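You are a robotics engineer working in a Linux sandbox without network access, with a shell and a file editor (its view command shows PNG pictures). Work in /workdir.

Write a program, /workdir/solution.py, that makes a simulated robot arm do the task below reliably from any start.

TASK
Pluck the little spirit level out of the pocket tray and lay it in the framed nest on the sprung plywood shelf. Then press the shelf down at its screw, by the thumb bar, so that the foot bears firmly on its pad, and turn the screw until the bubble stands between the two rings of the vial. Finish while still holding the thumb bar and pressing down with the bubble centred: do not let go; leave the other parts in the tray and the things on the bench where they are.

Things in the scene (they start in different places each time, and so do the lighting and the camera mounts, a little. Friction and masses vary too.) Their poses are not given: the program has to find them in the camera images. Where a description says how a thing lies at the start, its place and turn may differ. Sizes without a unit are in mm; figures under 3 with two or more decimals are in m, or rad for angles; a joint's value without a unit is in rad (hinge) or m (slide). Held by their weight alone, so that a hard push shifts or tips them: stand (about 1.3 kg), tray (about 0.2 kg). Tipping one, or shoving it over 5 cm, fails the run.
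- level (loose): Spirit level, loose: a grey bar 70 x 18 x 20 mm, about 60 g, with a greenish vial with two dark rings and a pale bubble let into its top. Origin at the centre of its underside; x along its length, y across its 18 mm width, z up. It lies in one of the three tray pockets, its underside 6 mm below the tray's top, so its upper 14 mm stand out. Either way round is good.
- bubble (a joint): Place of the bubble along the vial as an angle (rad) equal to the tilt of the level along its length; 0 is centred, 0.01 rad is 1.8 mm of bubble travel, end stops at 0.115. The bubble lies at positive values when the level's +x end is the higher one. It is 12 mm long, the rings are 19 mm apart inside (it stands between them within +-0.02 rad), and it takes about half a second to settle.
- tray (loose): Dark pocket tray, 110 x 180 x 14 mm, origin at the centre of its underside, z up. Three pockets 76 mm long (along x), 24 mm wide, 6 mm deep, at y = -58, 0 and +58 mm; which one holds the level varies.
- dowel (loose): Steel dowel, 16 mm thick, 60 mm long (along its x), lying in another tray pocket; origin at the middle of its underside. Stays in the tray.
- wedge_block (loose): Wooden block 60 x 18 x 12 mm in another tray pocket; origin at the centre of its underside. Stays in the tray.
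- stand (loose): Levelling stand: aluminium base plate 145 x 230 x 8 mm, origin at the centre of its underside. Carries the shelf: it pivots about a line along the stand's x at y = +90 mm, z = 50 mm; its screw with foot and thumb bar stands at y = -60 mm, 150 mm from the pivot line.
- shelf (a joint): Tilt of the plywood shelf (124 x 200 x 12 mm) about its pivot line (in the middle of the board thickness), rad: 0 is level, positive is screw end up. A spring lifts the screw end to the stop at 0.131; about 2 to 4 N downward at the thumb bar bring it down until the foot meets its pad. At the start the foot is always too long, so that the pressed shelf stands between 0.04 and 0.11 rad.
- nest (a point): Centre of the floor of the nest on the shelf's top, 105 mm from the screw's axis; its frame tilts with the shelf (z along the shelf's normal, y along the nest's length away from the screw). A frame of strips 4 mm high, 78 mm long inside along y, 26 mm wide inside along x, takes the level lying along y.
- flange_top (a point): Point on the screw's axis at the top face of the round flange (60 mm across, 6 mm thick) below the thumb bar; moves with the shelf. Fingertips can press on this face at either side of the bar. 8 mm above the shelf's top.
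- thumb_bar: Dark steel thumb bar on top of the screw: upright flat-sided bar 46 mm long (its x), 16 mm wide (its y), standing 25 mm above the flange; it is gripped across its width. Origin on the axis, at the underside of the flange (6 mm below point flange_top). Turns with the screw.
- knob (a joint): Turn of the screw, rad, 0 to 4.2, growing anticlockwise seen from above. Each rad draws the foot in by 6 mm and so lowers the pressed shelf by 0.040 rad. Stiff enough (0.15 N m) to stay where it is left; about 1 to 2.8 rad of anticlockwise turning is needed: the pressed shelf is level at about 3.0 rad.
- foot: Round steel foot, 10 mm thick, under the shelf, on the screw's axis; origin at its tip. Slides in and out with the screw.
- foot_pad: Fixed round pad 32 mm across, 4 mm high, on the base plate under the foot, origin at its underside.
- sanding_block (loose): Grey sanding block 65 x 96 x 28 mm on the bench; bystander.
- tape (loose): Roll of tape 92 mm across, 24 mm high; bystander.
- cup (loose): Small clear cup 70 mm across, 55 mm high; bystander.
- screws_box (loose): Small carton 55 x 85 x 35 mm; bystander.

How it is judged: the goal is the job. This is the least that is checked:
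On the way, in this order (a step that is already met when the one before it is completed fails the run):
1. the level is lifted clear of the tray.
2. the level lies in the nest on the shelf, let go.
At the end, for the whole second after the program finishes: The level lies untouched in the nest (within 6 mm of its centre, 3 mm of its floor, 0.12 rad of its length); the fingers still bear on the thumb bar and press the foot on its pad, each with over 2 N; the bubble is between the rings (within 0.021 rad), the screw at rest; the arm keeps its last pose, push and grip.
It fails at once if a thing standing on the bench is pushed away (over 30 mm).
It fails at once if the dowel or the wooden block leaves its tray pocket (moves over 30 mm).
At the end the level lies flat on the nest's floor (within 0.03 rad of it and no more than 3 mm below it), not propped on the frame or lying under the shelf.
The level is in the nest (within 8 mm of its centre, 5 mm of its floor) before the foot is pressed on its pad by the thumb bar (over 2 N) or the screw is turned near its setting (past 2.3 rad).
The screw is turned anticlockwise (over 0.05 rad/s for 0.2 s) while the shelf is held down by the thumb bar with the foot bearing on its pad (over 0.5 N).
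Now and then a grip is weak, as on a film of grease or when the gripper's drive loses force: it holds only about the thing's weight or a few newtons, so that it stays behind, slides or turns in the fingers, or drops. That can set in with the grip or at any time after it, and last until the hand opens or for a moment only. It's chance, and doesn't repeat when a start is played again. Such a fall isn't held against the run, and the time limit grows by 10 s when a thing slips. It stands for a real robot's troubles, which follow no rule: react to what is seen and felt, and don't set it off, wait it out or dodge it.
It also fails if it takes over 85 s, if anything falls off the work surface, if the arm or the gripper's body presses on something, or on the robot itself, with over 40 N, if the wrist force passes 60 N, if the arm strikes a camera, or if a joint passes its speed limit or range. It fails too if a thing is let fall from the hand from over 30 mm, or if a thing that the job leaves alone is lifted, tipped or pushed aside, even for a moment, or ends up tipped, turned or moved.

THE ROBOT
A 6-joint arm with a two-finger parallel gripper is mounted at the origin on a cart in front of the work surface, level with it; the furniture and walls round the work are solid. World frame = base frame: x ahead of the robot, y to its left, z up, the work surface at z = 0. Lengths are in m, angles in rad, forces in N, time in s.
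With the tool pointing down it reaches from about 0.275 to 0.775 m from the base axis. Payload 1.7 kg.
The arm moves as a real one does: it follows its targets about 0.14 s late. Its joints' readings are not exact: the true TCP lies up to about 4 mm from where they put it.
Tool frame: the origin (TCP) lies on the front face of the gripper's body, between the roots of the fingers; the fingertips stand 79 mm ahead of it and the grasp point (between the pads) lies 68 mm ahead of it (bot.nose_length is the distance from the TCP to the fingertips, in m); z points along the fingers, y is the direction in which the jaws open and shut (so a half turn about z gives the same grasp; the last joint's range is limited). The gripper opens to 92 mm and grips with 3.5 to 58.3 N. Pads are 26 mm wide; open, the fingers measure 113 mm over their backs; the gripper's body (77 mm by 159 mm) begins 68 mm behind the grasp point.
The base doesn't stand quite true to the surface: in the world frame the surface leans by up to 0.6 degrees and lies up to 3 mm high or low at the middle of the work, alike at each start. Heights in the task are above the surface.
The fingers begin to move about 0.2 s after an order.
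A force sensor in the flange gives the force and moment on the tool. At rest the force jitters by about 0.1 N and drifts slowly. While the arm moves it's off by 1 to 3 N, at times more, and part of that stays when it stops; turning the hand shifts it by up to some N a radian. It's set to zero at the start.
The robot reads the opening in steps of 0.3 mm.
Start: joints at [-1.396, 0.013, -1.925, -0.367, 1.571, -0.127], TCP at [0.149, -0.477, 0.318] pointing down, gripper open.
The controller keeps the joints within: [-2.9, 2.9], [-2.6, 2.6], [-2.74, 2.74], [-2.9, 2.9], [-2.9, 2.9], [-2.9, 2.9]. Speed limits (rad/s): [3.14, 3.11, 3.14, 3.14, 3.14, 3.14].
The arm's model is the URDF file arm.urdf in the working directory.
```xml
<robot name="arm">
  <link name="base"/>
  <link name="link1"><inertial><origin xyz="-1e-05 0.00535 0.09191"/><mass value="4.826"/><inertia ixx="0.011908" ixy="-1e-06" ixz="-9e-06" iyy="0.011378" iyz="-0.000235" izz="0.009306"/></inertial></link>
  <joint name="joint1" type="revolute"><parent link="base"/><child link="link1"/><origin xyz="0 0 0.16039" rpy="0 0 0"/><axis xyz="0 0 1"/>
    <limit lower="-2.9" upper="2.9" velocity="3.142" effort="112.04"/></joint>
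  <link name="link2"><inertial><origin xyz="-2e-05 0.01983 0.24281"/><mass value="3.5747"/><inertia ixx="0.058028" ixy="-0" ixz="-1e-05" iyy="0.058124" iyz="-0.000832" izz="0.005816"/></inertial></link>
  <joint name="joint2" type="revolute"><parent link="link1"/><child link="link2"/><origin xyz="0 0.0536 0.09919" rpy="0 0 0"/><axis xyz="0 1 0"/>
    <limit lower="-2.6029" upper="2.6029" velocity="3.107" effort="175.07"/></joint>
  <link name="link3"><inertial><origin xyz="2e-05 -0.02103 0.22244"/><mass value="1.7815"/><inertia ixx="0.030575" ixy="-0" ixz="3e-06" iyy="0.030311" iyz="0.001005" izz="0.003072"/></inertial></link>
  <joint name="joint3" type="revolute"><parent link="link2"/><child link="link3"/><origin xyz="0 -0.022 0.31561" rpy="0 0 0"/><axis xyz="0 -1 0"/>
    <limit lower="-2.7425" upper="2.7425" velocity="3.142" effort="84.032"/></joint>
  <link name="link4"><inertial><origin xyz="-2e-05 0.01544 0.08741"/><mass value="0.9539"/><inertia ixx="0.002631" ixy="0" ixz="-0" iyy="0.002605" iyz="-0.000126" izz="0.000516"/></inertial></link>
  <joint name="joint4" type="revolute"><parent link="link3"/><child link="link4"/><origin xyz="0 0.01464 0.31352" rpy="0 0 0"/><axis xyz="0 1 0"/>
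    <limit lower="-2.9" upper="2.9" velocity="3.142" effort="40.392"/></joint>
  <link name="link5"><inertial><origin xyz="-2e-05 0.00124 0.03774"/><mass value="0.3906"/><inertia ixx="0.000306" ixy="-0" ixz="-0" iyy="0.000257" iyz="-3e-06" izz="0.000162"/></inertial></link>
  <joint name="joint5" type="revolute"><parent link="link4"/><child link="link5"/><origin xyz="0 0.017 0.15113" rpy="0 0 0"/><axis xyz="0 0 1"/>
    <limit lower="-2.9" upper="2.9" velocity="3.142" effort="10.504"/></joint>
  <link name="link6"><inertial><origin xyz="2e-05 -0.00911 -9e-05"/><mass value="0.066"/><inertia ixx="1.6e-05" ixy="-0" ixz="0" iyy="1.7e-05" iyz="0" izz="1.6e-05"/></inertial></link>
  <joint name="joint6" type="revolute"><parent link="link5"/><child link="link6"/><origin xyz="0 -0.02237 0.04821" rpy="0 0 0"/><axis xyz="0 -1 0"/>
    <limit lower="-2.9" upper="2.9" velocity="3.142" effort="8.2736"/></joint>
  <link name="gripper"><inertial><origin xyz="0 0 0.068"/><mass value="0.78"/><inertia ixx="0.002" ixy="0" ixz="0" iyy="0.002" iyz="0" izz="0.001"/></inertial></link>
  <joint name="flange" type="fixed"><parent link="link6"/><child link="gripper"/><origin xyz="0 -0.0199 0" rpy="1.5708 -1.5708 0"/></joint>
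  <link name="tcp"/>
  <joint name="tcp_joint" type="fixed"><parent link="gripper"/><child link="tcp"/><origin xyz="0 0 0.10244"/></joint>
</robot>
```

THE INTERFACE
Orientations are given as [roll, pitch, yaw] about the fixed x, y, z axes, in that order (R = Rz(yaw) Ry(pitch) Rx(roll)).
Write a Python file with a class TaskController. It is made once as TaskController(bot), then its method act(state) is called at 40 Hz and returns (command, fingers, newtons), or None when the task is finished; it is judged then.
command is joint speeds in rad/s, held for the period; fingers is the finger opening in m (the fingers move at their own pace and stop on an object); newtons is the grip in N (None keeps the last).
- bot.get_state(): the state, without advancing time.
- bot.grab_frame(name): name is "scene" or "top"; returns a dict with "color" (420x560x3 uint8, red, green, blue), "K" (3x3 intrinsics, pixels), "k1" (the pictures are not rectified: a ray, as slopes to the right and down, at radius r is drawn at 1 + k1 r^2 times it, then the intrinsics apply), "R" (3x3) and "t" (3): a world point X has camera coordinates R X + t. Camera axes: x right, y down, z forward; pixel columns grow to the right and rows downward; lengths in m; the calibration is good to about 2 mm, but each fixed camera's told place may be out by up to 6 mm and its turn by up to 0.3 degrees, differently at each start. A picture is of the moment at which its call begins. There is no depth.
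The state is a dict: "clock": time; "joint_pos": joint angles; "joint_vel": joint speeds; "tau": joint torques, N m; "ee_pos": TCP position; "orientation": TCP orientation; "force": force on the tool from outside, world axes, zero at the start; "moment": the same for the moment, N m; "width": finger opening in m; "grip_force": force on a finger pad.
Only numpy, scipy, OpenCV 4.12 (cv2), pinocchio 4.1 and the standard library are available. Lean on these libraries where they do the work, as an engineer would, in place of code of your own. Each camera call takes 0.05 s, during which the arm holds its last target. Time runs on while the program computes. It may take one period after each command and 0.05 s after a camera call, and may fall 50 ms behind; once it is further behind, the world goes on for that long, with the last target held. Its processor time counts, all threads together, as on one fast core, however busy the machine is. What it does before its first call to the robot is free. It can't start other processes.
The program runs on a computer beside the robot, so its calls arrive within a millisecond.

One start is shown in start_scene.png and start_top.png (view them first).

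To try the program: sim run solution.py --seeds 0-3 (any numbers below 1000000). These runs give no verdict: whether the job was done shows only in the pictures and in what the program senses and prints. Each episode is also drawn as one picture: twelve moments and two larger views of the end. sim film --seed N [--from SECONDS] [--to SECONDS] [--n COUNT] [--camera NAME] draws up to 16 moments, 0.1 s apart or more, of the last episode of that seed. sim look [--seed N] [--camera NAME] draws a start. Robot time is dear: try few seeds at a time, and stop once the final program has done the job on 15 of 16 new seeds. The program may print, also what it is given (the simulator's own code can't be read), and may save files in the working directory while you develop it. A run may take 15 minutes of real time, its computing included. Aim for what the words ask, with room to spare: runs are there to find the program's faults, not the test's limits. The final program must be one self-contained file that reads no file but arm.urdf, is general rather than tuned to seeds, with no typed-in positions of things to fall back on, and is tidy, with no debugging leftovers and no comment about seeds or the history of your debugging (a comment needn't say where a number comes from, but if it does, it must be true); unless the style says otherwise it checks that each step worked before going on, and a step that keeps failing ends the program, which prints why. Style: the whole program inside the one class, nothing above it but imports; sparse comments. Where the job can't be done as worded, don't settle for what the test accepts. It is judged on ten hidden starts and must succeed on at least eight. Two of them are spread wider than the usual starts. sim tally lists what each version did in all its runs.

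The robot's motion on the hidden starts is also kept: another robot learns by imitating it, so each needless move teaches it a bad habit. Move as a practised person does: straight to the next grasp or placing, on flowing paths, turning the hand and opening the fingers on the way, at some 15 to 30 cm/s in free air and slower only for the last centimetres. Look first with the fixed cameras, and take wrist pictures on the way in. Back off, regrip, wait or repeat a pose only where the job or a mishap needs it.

View /workdir/start_scene.png

View /workdir/start_top.png

```bash
cd /workdir; ls -la; cat arm.urdf | head -50; sim --help; nproc; python3 -c "import matplotlib; print(matplotlib.__version__)"
```

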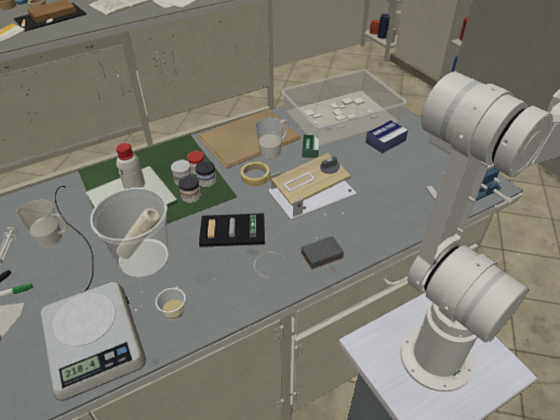

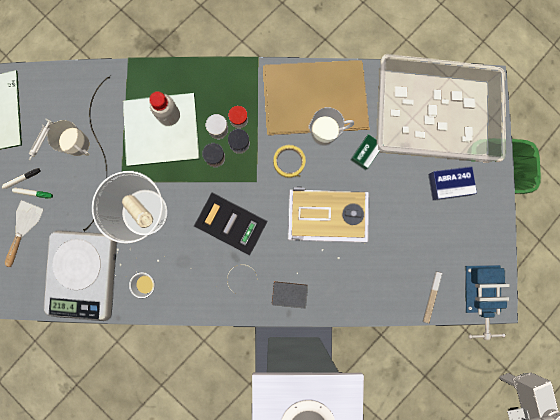

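```text
total 716
drwxr-xr-x  3 agent agent   4096 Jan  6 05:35 .
drwxr-xr-x 23 root  root    4096 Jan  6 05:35 ..
-rw-r--r--  1 agent agent   3044 Jan  1  1970 arm.urdf
drwxr-xr-x  2 agent agent   4096 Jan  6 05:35 pics
-rw-r--r--  1 agent agent 346275 Jan  1  1970 start_scene.png
-rw-r--r--  1 agent agent 367952 Jan  1  1970 start_top.png
<robot name="arm">
  <link name="base"/>
  <link name="link1"><inertial><origin xyz="-1e-05 0.00535 0.09191"/><mass value="4.826"/><inertia ixx="0.011908" ixy="-1e-06" ixz="-9e-06" iyy="0.011378" iyz="-0.000235" izz="0.009306"/></inertial></link>
  <joint name="joint1" type="revolute"><parent link="base"/><child link="link1"/><origin xyz="0 0 0.16039" rpy="0 0 0"/><axis xyz="0 0 1"/>
    <limit lower="-2.9" upper="2.9" velocity="3.142" effort="112.04"/></joint>
  <link name="link2"><inertial><origin xyz="-2e-05 0.01983 0.24281"/><mass value="3.5747"/><inertia ixx="0.058028" ixy="-0" ixz="-1e-05" iyy="0.058124" iyz="-0.000832" izz="0.005816"/></inertial></link>
  <joint name="joint2" type="revolute"><parent link="link1"/><child link="link2"/><origin xyz="0 0.0536 0.09919" rpy="0 0 0"/><axis xyz="0 1 0"/>
    <limit lower="-2.6029" upper="2.6029" velocity="3.107" effort="175.07"/></joint>
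  <link name="link3"><inertial><origin xyz="2e-05 -0.02103 0.22244"/><mass value="1.7815"/><inertia ixx="0.030575" ixy="-0" ixz="3e-06" iyy="0.030311" iyz="0.001005" izz="0.003072"/></inertial></link>
  <joint name="joint3" type="revolute"><parent link="link2"/><child link="link3"/><origin xyz="0 -0.022 0.31561" rpy="0 0 0"/><axis xyz="0 -1 0"/>
    <limit lower="-2.7425" upper="2.7425" velocity="3.142" effort="84.032"/></joint>
  <link name="link4"><inertial><origin xyz="-2e-05 0.01544 0.08741"/><mass value="0.9539"/><inertia ixx="0.002631" ixy="0" ixz="-0" iyy="0.002605" iyz="-0.000126" izz="0.000516"/></inertial></link>
  <joint name="joint4" type="revolute"><parent link="link3"/><child link="link4"/><origin xyz="0 0.01464 0.31352" rpy="0 0 0"/><axis xyz="0 1 0"/>
    <limit lower="-2.9" upper="2.9" velocity="3.142" effort="40.392"/></joint>
  <link name="link5"><inertial><origin xyz="-2e-05 0.00124 0.03774"/><mass value="0.3906"/><inertia ixx="0.000306" ixy="-0" ixz="-0" iyy="0.000257" iyz="-3e-06" izz="0.000162"/></inertial></link>
  <joint name="joint5" type="revolute"><parent link="link4"/><child link="link5"/><origin xyz="0 0.017 0.15113" rpy="0 0 0"/><axis xyz="0 0 1"/>
    <limit lower="-2.9" upper="2.9" velocity="3.142" effort="10.504"/></joint>
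  <link name="link6"><inertial><origin xyz="2e-05 -0.00911 -9e-05"/><mass value="0.066"/><inertia ixx="1.6e-05" ixy="-0" ixz="0" iyy="1.7e-05" iyz="0" izz="1.6e-05"/></inertial></link>
  <joint name="joint6" type="revolute"><parent link="link5"/><child link="link6"/><origin xyz="0 -0.02237 0.04821" rpy="0 0 0"/><axis xyz="0 -1 0"/>
    <limit lower="-2.9" upper="2.9" velocity="3.142" effort="8.2736"/></joint>
  <link name="gripper"><inertial><origin xyz="0 0 0.068"/><mass value="0.78"/><inertia ixx="0.002" ixy="0" ixz="0" iyy="0.002" iyz="0" izz="0.001"/></inertial></link>
  <joint name="flange" type="fixed"><parent link="link6"/><child link="gripper"/><origin xyz="0 -0.0199 0" rpy="1.5708 -1.5708 0"/></joint>
  <link name="tcp"/>
  <joint name="tcp_joint" type="fixed"><parent link="gripper"/><child link="tcp"/><origin xyz="0 0 0.10244"/></joint>
</robot>usage: sim [-h] {run,look,film,tally} ...

positional arguments:
  {run,look,film,tally}

options:
  -h, --help            show this help message and exit
4
Traceback (most recent call last):
  File "<string>", line 1, in <module>
    import matplotlib; print(matplotlib.__version__)
    ^^^^^^^^^^^^^^^^^
ModuleNotFoundError: No module named 'matplotlib'
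```

```bash
cd /workdir; sim run --help; sim look --help; sim film --help; sim tally --help; ls pics; python3 -c "
import cv2
for n,(x0,y0,x1,y1) in dict(top=(185,170,385,270),scene=(185,140,385,260)).items():
    im=cv2.imread(f'start_{n}.png'); print(im.shape)
    cv2.imwrite(f'/tmp/z_{n}.png',cv2.resize(im[y0:y1,x0:x1],None,fx=7,fy=7,interpolation=cv2.INTER_CUBIC))
"
```

View /tmp/z_top.png

View /tmp/z_scene.png

```text
usage: sim run [-h] [--seeds SEEDS] [--film] program

positional arguments:
  program

options:
  -h, --help     show this help message and exit
  --seeds SEEDS
  --film
usage: sim look [-h] [--seed SEED] [--camera CAMERA]

options:
  -h, --help       show this help message and exit
  --seed SEED
  --camera CAMERA
usage: sim film [-h] [--seed SEED] [--from START] [--to STOP] [--n N]
                [--camera CAMERA]

options:
  -h, --help       show this help message and exit
  --seed SEED
  --from START
  --to STOP
  --n N
  --camera CAMERA
usage: sim tally [-h] [program]

positional arguments:
  program

options:
  -h, --help  show this help message and exit
(420, 560, 3)
(420, 560, 3)
```

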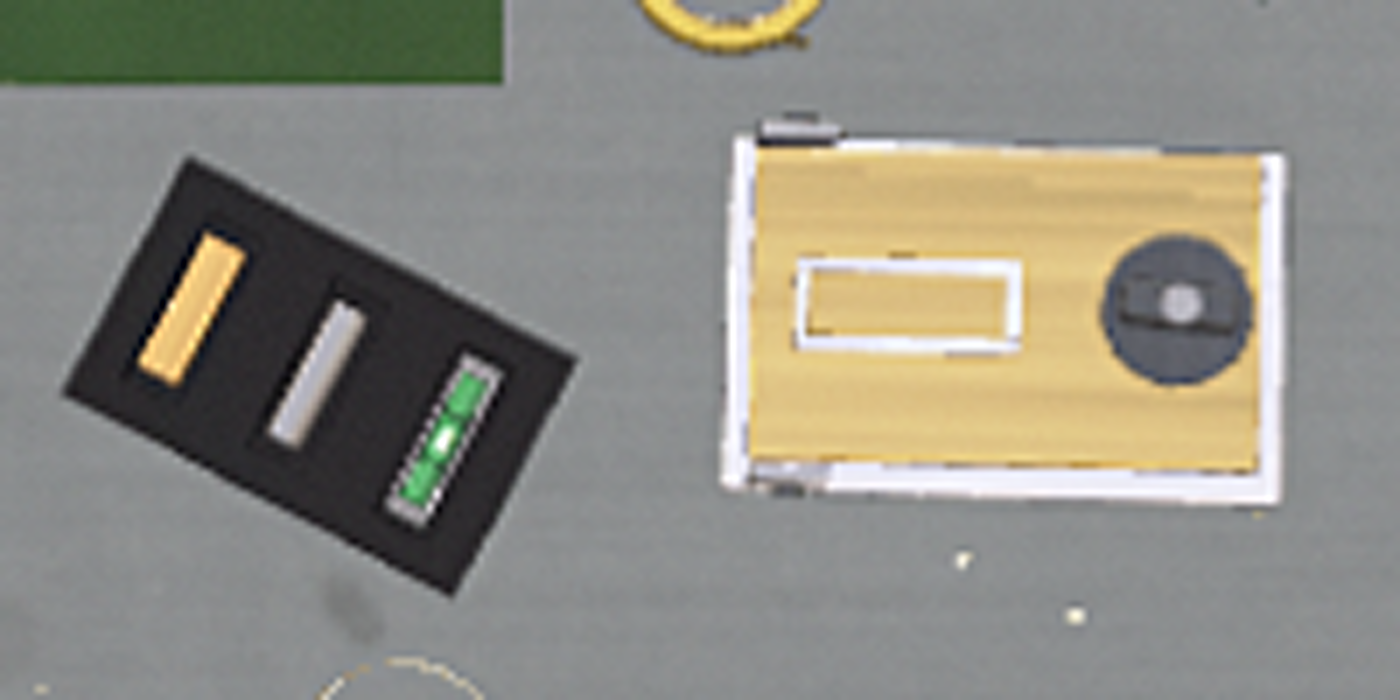

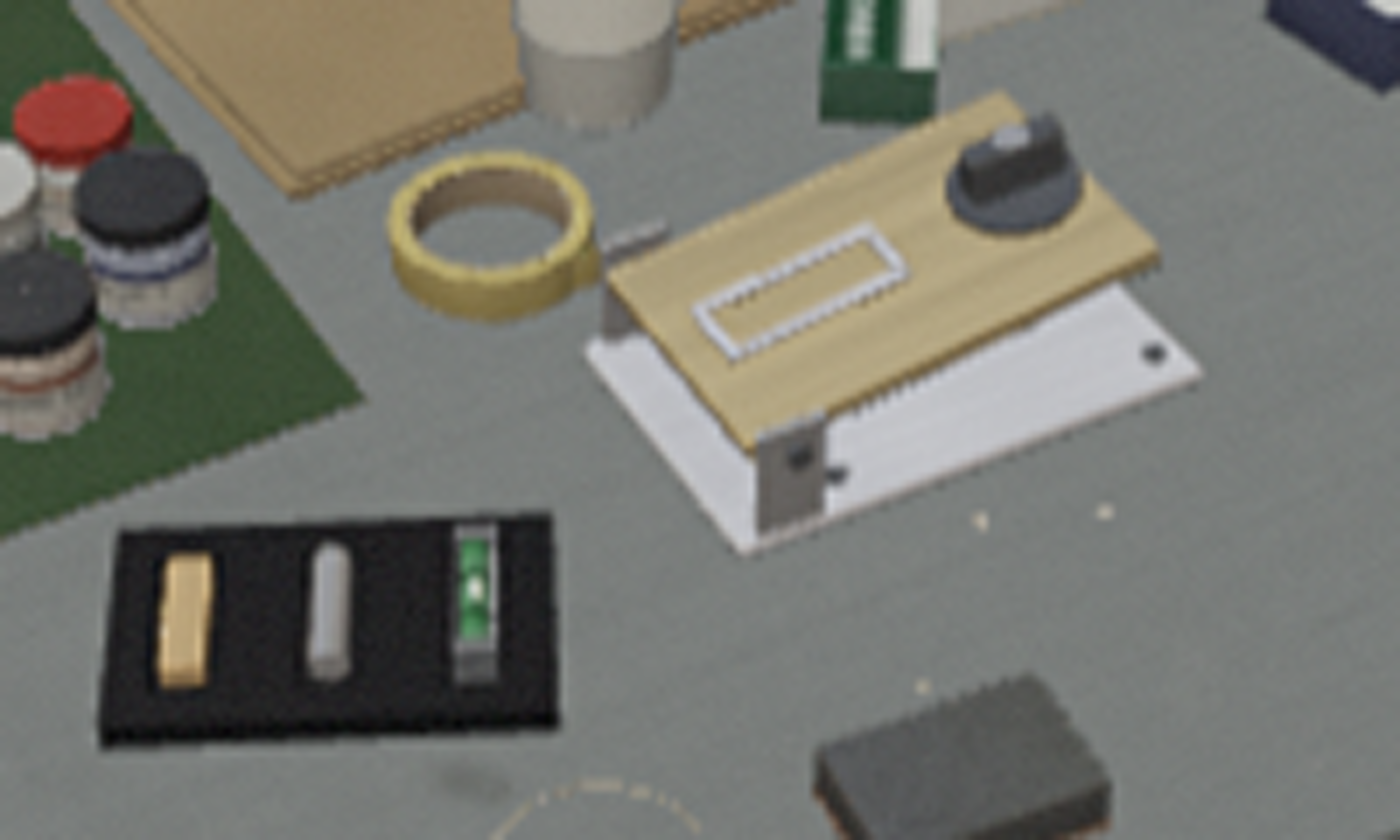

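```bash
cd /workdir; mkdir -p dev data; cat > dev/grab.py <<'E'
import numpy as np, pickle, os, glob, time
class TaskController:
    def __init__(s,bot):
        s.bot=bot
    def act(s,st):
        d={'st':st}
        for n in ('top','scene'):
            d[n]=s.bot.grab_frame(n)
        d['top2']=s.bot.grab_frame('top'); d['scene2']=s.bot.grab_frame('scene')
        k=len(glob.glob('data/g*.pkl'))
        import hashlib
        pickle.dump(d,open('data/g_%s.pkl'%hashlib.md5(d['top']['R'].tobytes()).hexdigest()[:6],'wb'))
        print(st, s.bot.nose_length, [a for a in dir(s.bot) if a[0]!='_'])
        for n in ('top','scene'):
            f=d[n]; print(n,f['K'],f['k1'],f['R'],-f['R'].T@f['t'])
        return None
E
time sim run dev/grab.py --seeds 0-1; ls data pics; time sim look --seed 2 --camera top
```

```text
seed 0: ran (1.5 s)
  peaks (forces smoothed over 0.04 s; joint_speed as a share of its limit): {'wrist_N': 0.02, 'joint_speed': 0.0}
  printed:
    {'clock': 0.0, 'joint_pos': array([-1.39580647,  0.01329236, -1.926008  , -0.36720104,  1.57079981,
           -0.12681002]), 'joint_vel': array([ 8.11439713e-04, -6.96060931e-04, -1.27003369e-03, -2.83595689e-06,
           -1.42108064e-03,  2.54027595e-04]), 'tau': array([ 6.64987301e-02, -1.33289264e+01,  1.30747262e+01, -3.16988706e+00,
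            6.37439423e-05,  1.77608154e-03]), 'ee_pos': array([ 0.14859587, -0.47723685,  0.31725624]), 'orientation': array([-3.14142441e+00,  1.29208395e-03, -1.26899635e+00]), 'force': array([0., 0., 0.]), 'moment': array([-8.37471907e-05, -1.17834973e-03,  7.12796005e-04]), 'grip_force': 0.0, 'width': 0.09198} 0.0793 ['IKError', 'get_state', 'grab_frame', 'nose_length']
    top [[455.86218361   0.         275.35758317]
     [  0.         455.86218361 211.78823413]
     [  0.           0.           1.        ]] -0.13530399576512442 [[ 0.00269016 -0.99999557  0.00127111]
     [-0.9978088  -0.0027683  -0.06610541]
     [ 0.06610864 -0.00109049 -0.99781184]] [0.52526019 0.10905662 1.3139769 ]
    scene [[465.78049126   0.         274.41766867]
     [  0.         465.78049126 212.13191998]
     [  0.           0.           1.        ]] -0.056270425113143265 [[-0.48700161 -0.87318633 -0.01936674]
     [-0.60015017  0.35066665 -0.71892466]
     [ 0.63454645 -0.33849452 -0.69481815]] [-0.27014482  0.52874472  0.92728281]
seed 1: ran (1.5 s)
  peaks (forces smoothed over 0.04 s; joint_speed as a share of its limit): {'wrist_N': 0.02, 'joint_speed': 0.0}
  printed:
    {'clock': 0.0, 'joint_pos': array([-1.3958017 ,  0.01329673, -1.92601466, -0.36720579,  1.57080115,
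           -0.12679739]), 'joint_vel': array([-0.00033539,  0.00011237, -0.00102544,  0.00061836,  0.00177018,
            0.00170106]), 'tau': array([ 6.74607606e-02, -1.33347438e+01,  1.30769219e+01, -3.16922823e+00,
            4.96603731e-03,  4.13279318e-03]), 'ee_pos': array([ 0.1485982 , -0.47723534,  0.31725174]), 'orientation': array([-3.14142230e+00,  1.29814631e-03, -1.26900420e+00]), 'force': array([0., 0., 0.]), 'moment': array([0.01365774, 0.00910464, 0.00514639]), 'grip_force': 0.0, 'width': 0.09198} 0.0793 ['IKError', 'get_state', 'grab_frame', 'nose_length']
    top [[455.86218361   0.         275.35758317]
     [  0.         455.86218361 211.78823413]
     [  0.           0.           1.        ]] -0.13530399576512442 [[-0.01927218 -0.99979944  0.00544689]
     [-0.99895123  0.01902894 -0.04164534]
     [ 0.04153334 -0.00624378 -0.99911761]] [0.52501315 0.09836734 1.30949125]
    scene [[465.78049126   0.         274.41766867]
     [  0.         465.78049126 212.13191998]
     [  0.           0.           1.        ]] -0.056270425113143265 [[-0.45058391 -0.89272907 -0.00299125]
     [-0.61520187  0.31293317 -0.72360175]
     [ 0.64691638 -0.32420308 -0.69021124]] [-0.25396007  0.54712879  0.92987339]
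2 run
data:
g_9c8849.pkl
g_c0dc99.pkl

pics:
picture: /workdir/pics/look_1.png

real	0m10.888s
user	0m0.040s
sys	0m0.009s

real	0m3.743s
user	0m0.037s
sys	0m0.006s
```

```bash
cd /workdir; rm data/*; cat > dev/grab.py <<'E'
import numpy as np, pickle, hashlib
class TaskController:
    def __init__(s,bot):
        s.bot=bot
    def act(s,st):
        d={'st':st}
        for n in ('top','scene'):
            d[n]=s.bot.grab_frame(n)
        h=hashlib.md5(d['top']['R'].tobytes()).hexdigest()[:6]
        pickle.dump(d,open('data/g_%s.pkl'%h,'wb'))
        print('H',h)
        return None
E
sim run dev/grab.py --seeds 0-19 > /tmp/o.txt; python3 - <<'E'
import re,os
t=open('/tmp/o.txt').read()
for s,h in re.findall(r'seed (\d+):.*?H (\w+)',t,re.S): os.rename(f'/workdir/data/g_{h}.pkl',f'/workdir/data/s{s}.pkl')
import pickle,cv2,numpy as np
for n,(x0,y0,x1,y1) in dict(top=(150,130,410,320),scene=(150,110,410,300)).items():
    ims=[pickle.load(open(f'/workdir/data/s{s}.pkl','rb'))[n]['color'][y0:y1,x0:x1,::-1] for s in range(20)]
    cv2.imwrite(f'/tmp/m_{n}.png',cv2.resize(np.vstack([np.hstack(ims[i*5:i*5+5]) for i in range(4)]),None,fx=1.5,fy=1.5,interpolation=cv2.INTER_CUBIC))
E
ls data pics
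```

View /tmp/m_top.png

View /tmp/m_scene.png

```text
data:
s0.pkl
s1.pkl
s10.pkl
s11.pkl
s12.pkl
s13.pkl
s14.pkl
s15.pkl
s16.pkl
s17.pkl
s18.pkl
s19.pkl
s2.pkl
s3.pkl
s4.pkl
s5.pkl
s6.pkl
s7.pkl
s8.pkl
s9.pkl

pics:
look_1.png
```

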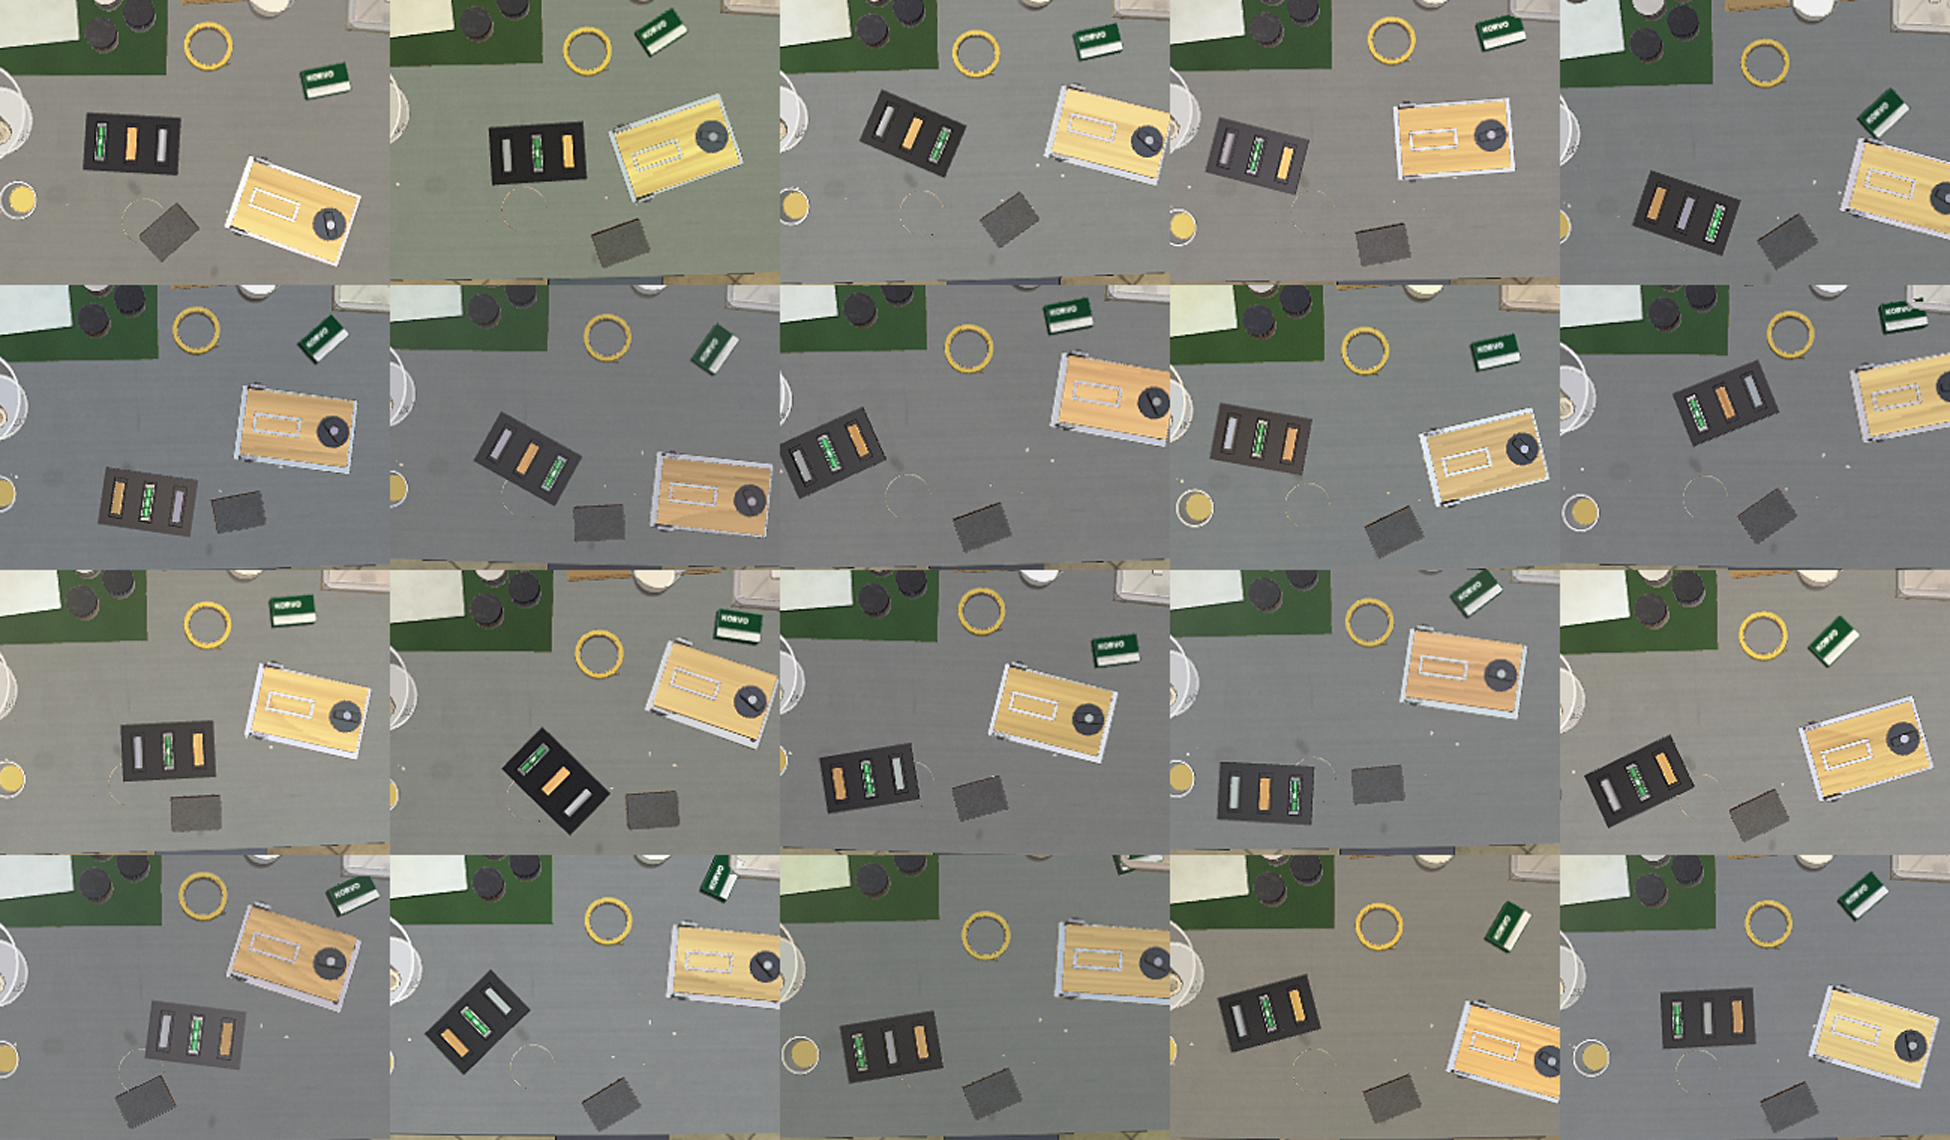

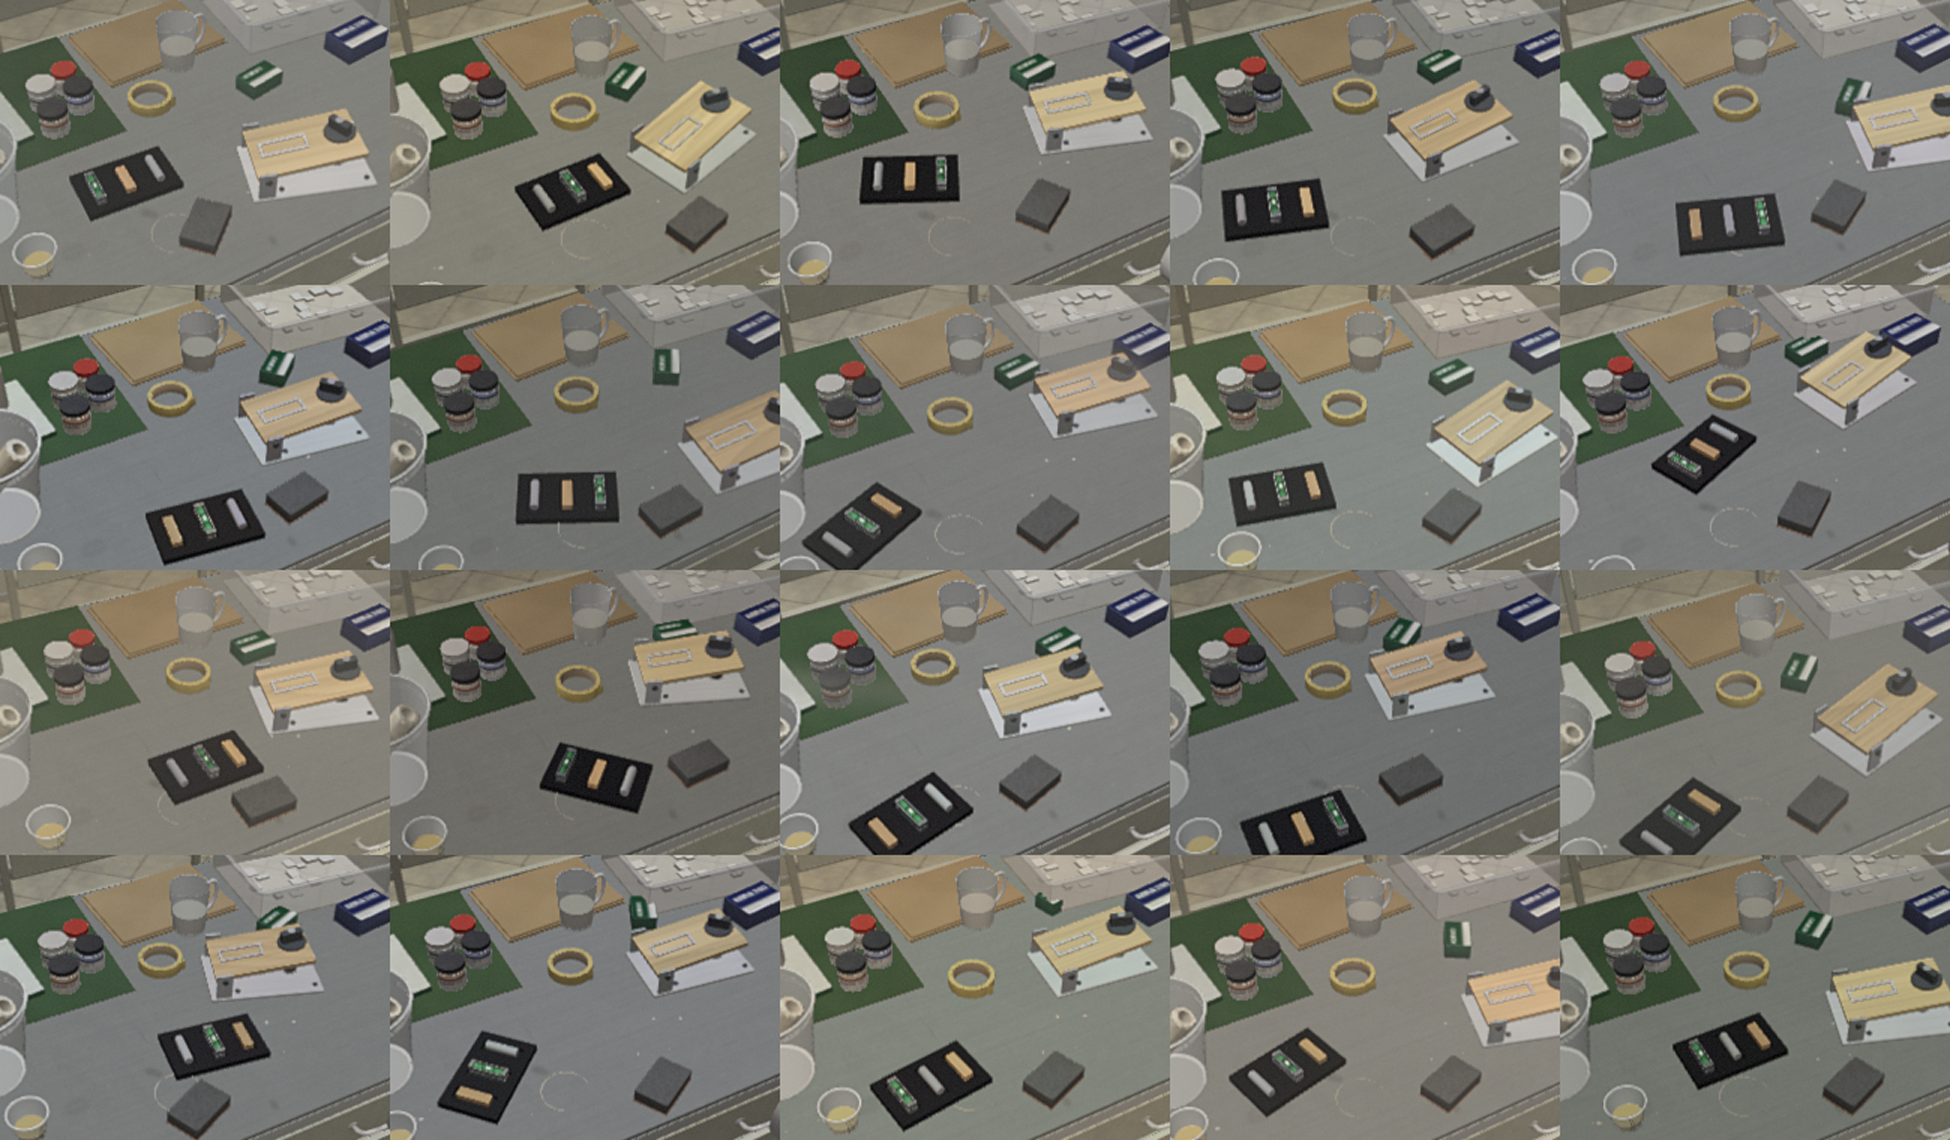

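```bash
cd /workdir; cat > dev/survey.py <<'E'
import numpy as np, pickle, hashlib, pinocchio as pin
from scipy.spatial.transform import Rotation as Ro
class TaskController:
    def __init__(s,bot):
        s.bot=bot
        s.m=pin.buildModelFromUrdf('arm.urdf'); s.d=s.m.createData(); s.f=s.m.getFrameId('tcp')
        s.g=s.run(); s.log=[]; s.shots=[]
    def ik(s,p,R,q):
        q=q.copy()
        for i in range(50):
            pin.framesForwardKinematics(s.m,s.d,q); T=s.d.oMf[s.f]
            e=np.r_[p-T.translation,pin.log3(R@T.rotation.T)]
            J=pin.computeFrameJacobian(s.m,s.d,q,s.f,pin.LOCAL_WORLD_ALIGNED)
            dq=np.linalg.solve(J,e); q+=dq*min(1,.3/np.abs(dq).max())
            if np.abs(e).max()<1e-7: break
        return q
    def act(s,st):
        s.st=st
        r=next(s.g,None)
        if r: s.log.append((st,r,s.q.copy()))
        return r
    def shot(s):
        s.shots.append(dict(st=s.bot.get_state(),top=s.bot.grab_frame('top'),scene=s.bot.grab_frame('scene')))
    def run(s):
        s.q=s.st['joint_pos'].copy(); s.shot()
        for p,yaw,w,T in [((.48,-.1,.22),-1.2,.05,2),((.46,.2,.17),0,.05,1.5),((.46,.2,.125),0,.05,.6),((.46,.2,.125),.7,.05,.8),((.46,.2,.125),-.7,.03,1.2),((.46,.2,.125),-1.57,.018,.8),((.46,.15,.22),-1.57,.018,.8),((.48,-.1,.21),-1.57,.018,1.2)]:
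            q1=s.ik(np.array(p),Ro.from_euler('xyz',[np.pi,0,yaw]).as_matrix(),s.q); q0=s.q.copy(); n=int(T*40)
            print(q1)
            for i in range(1,n+1):
                u=i/n; qn=q0+(q1-q0)*u*u*(3-2*u); v=(qn-s.q)*40; s.q=qn
                yield v,w,20
            for i in range(16): yield np.zeros(6),w,20
            s.shot()
        h=hashlib.md5(s.shots[0]['top']['R'].tobytes()).hexdigest()[:6]
        pickle.dump((s.shots,s.log),open('data/sv_%s.pkl'%h,'wb')); print(h)
E
sim run dev/survey.py --seeds 3; python3 - <<'E'
import pickle,glob,cv2,numpy as np
sh,log=pickle.load(open(glob.glob('data/sv_*')[0],'rb'))
for n,(x0,y0,x1,y1) in dict(top=(150,130,410,320),scene=(150,110,410,300)).items():
    ims=[s[n]['color'][y0:y1,x0:x1,::-1] for s in sh]
    cv2.imwrite(f'/tmp/m_{n}.png',cv2.resize(np.vstack([np.hstack(ims[i*3:i*3+3]) for i in range(3)]),None,fx=2.5,fy=2.5,interpolation=cv2.INTER_CUBIC))
E
```

View /tmp/m_top.png

View /tmp/m_scene.png

```text
seed 3: ran (14.3 s)
  peaks (forces smoothed over 0.04 s; joint_speed as a share of its limit): {'wrist_N': 0.78, 'joint_speed': 0.54}
  printed:
    [-0.33473618  0.16178512 -2.12743281 -0.71841881  1.57079394  0.86526015]
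    [ 0.28371402  0.32630457 -2.1354987  -0.89100592  1.5707928   0.28371035]
    [ 0.28371402  0.46642731 -2.15316514 -1.04879509  1.5707928   0.28371035]
    [ 0.28371401  0.46642875 -2.15316559 -1.0487995   1.57079297 -0.41628966]
    [ 0.2837139   0.46642613 -2.15316481 -1.04879155  1.57079429  0.98371022]
    [ 0.28371364  0.46642582 -2.15316479 -1.04879076  1.57079735  1.85370996]
    [ 0.18413491  0.14336162 -2.1496058  -0.72216748  1.570797    1.75413124]
    [-0.33473628  0.18695994 -2.13939597 -0.75555611  1.57079512  1.23526005]
    995f04
seed 3 drawn, picture: /workdir/pics/film_23_3.png
1 run
```

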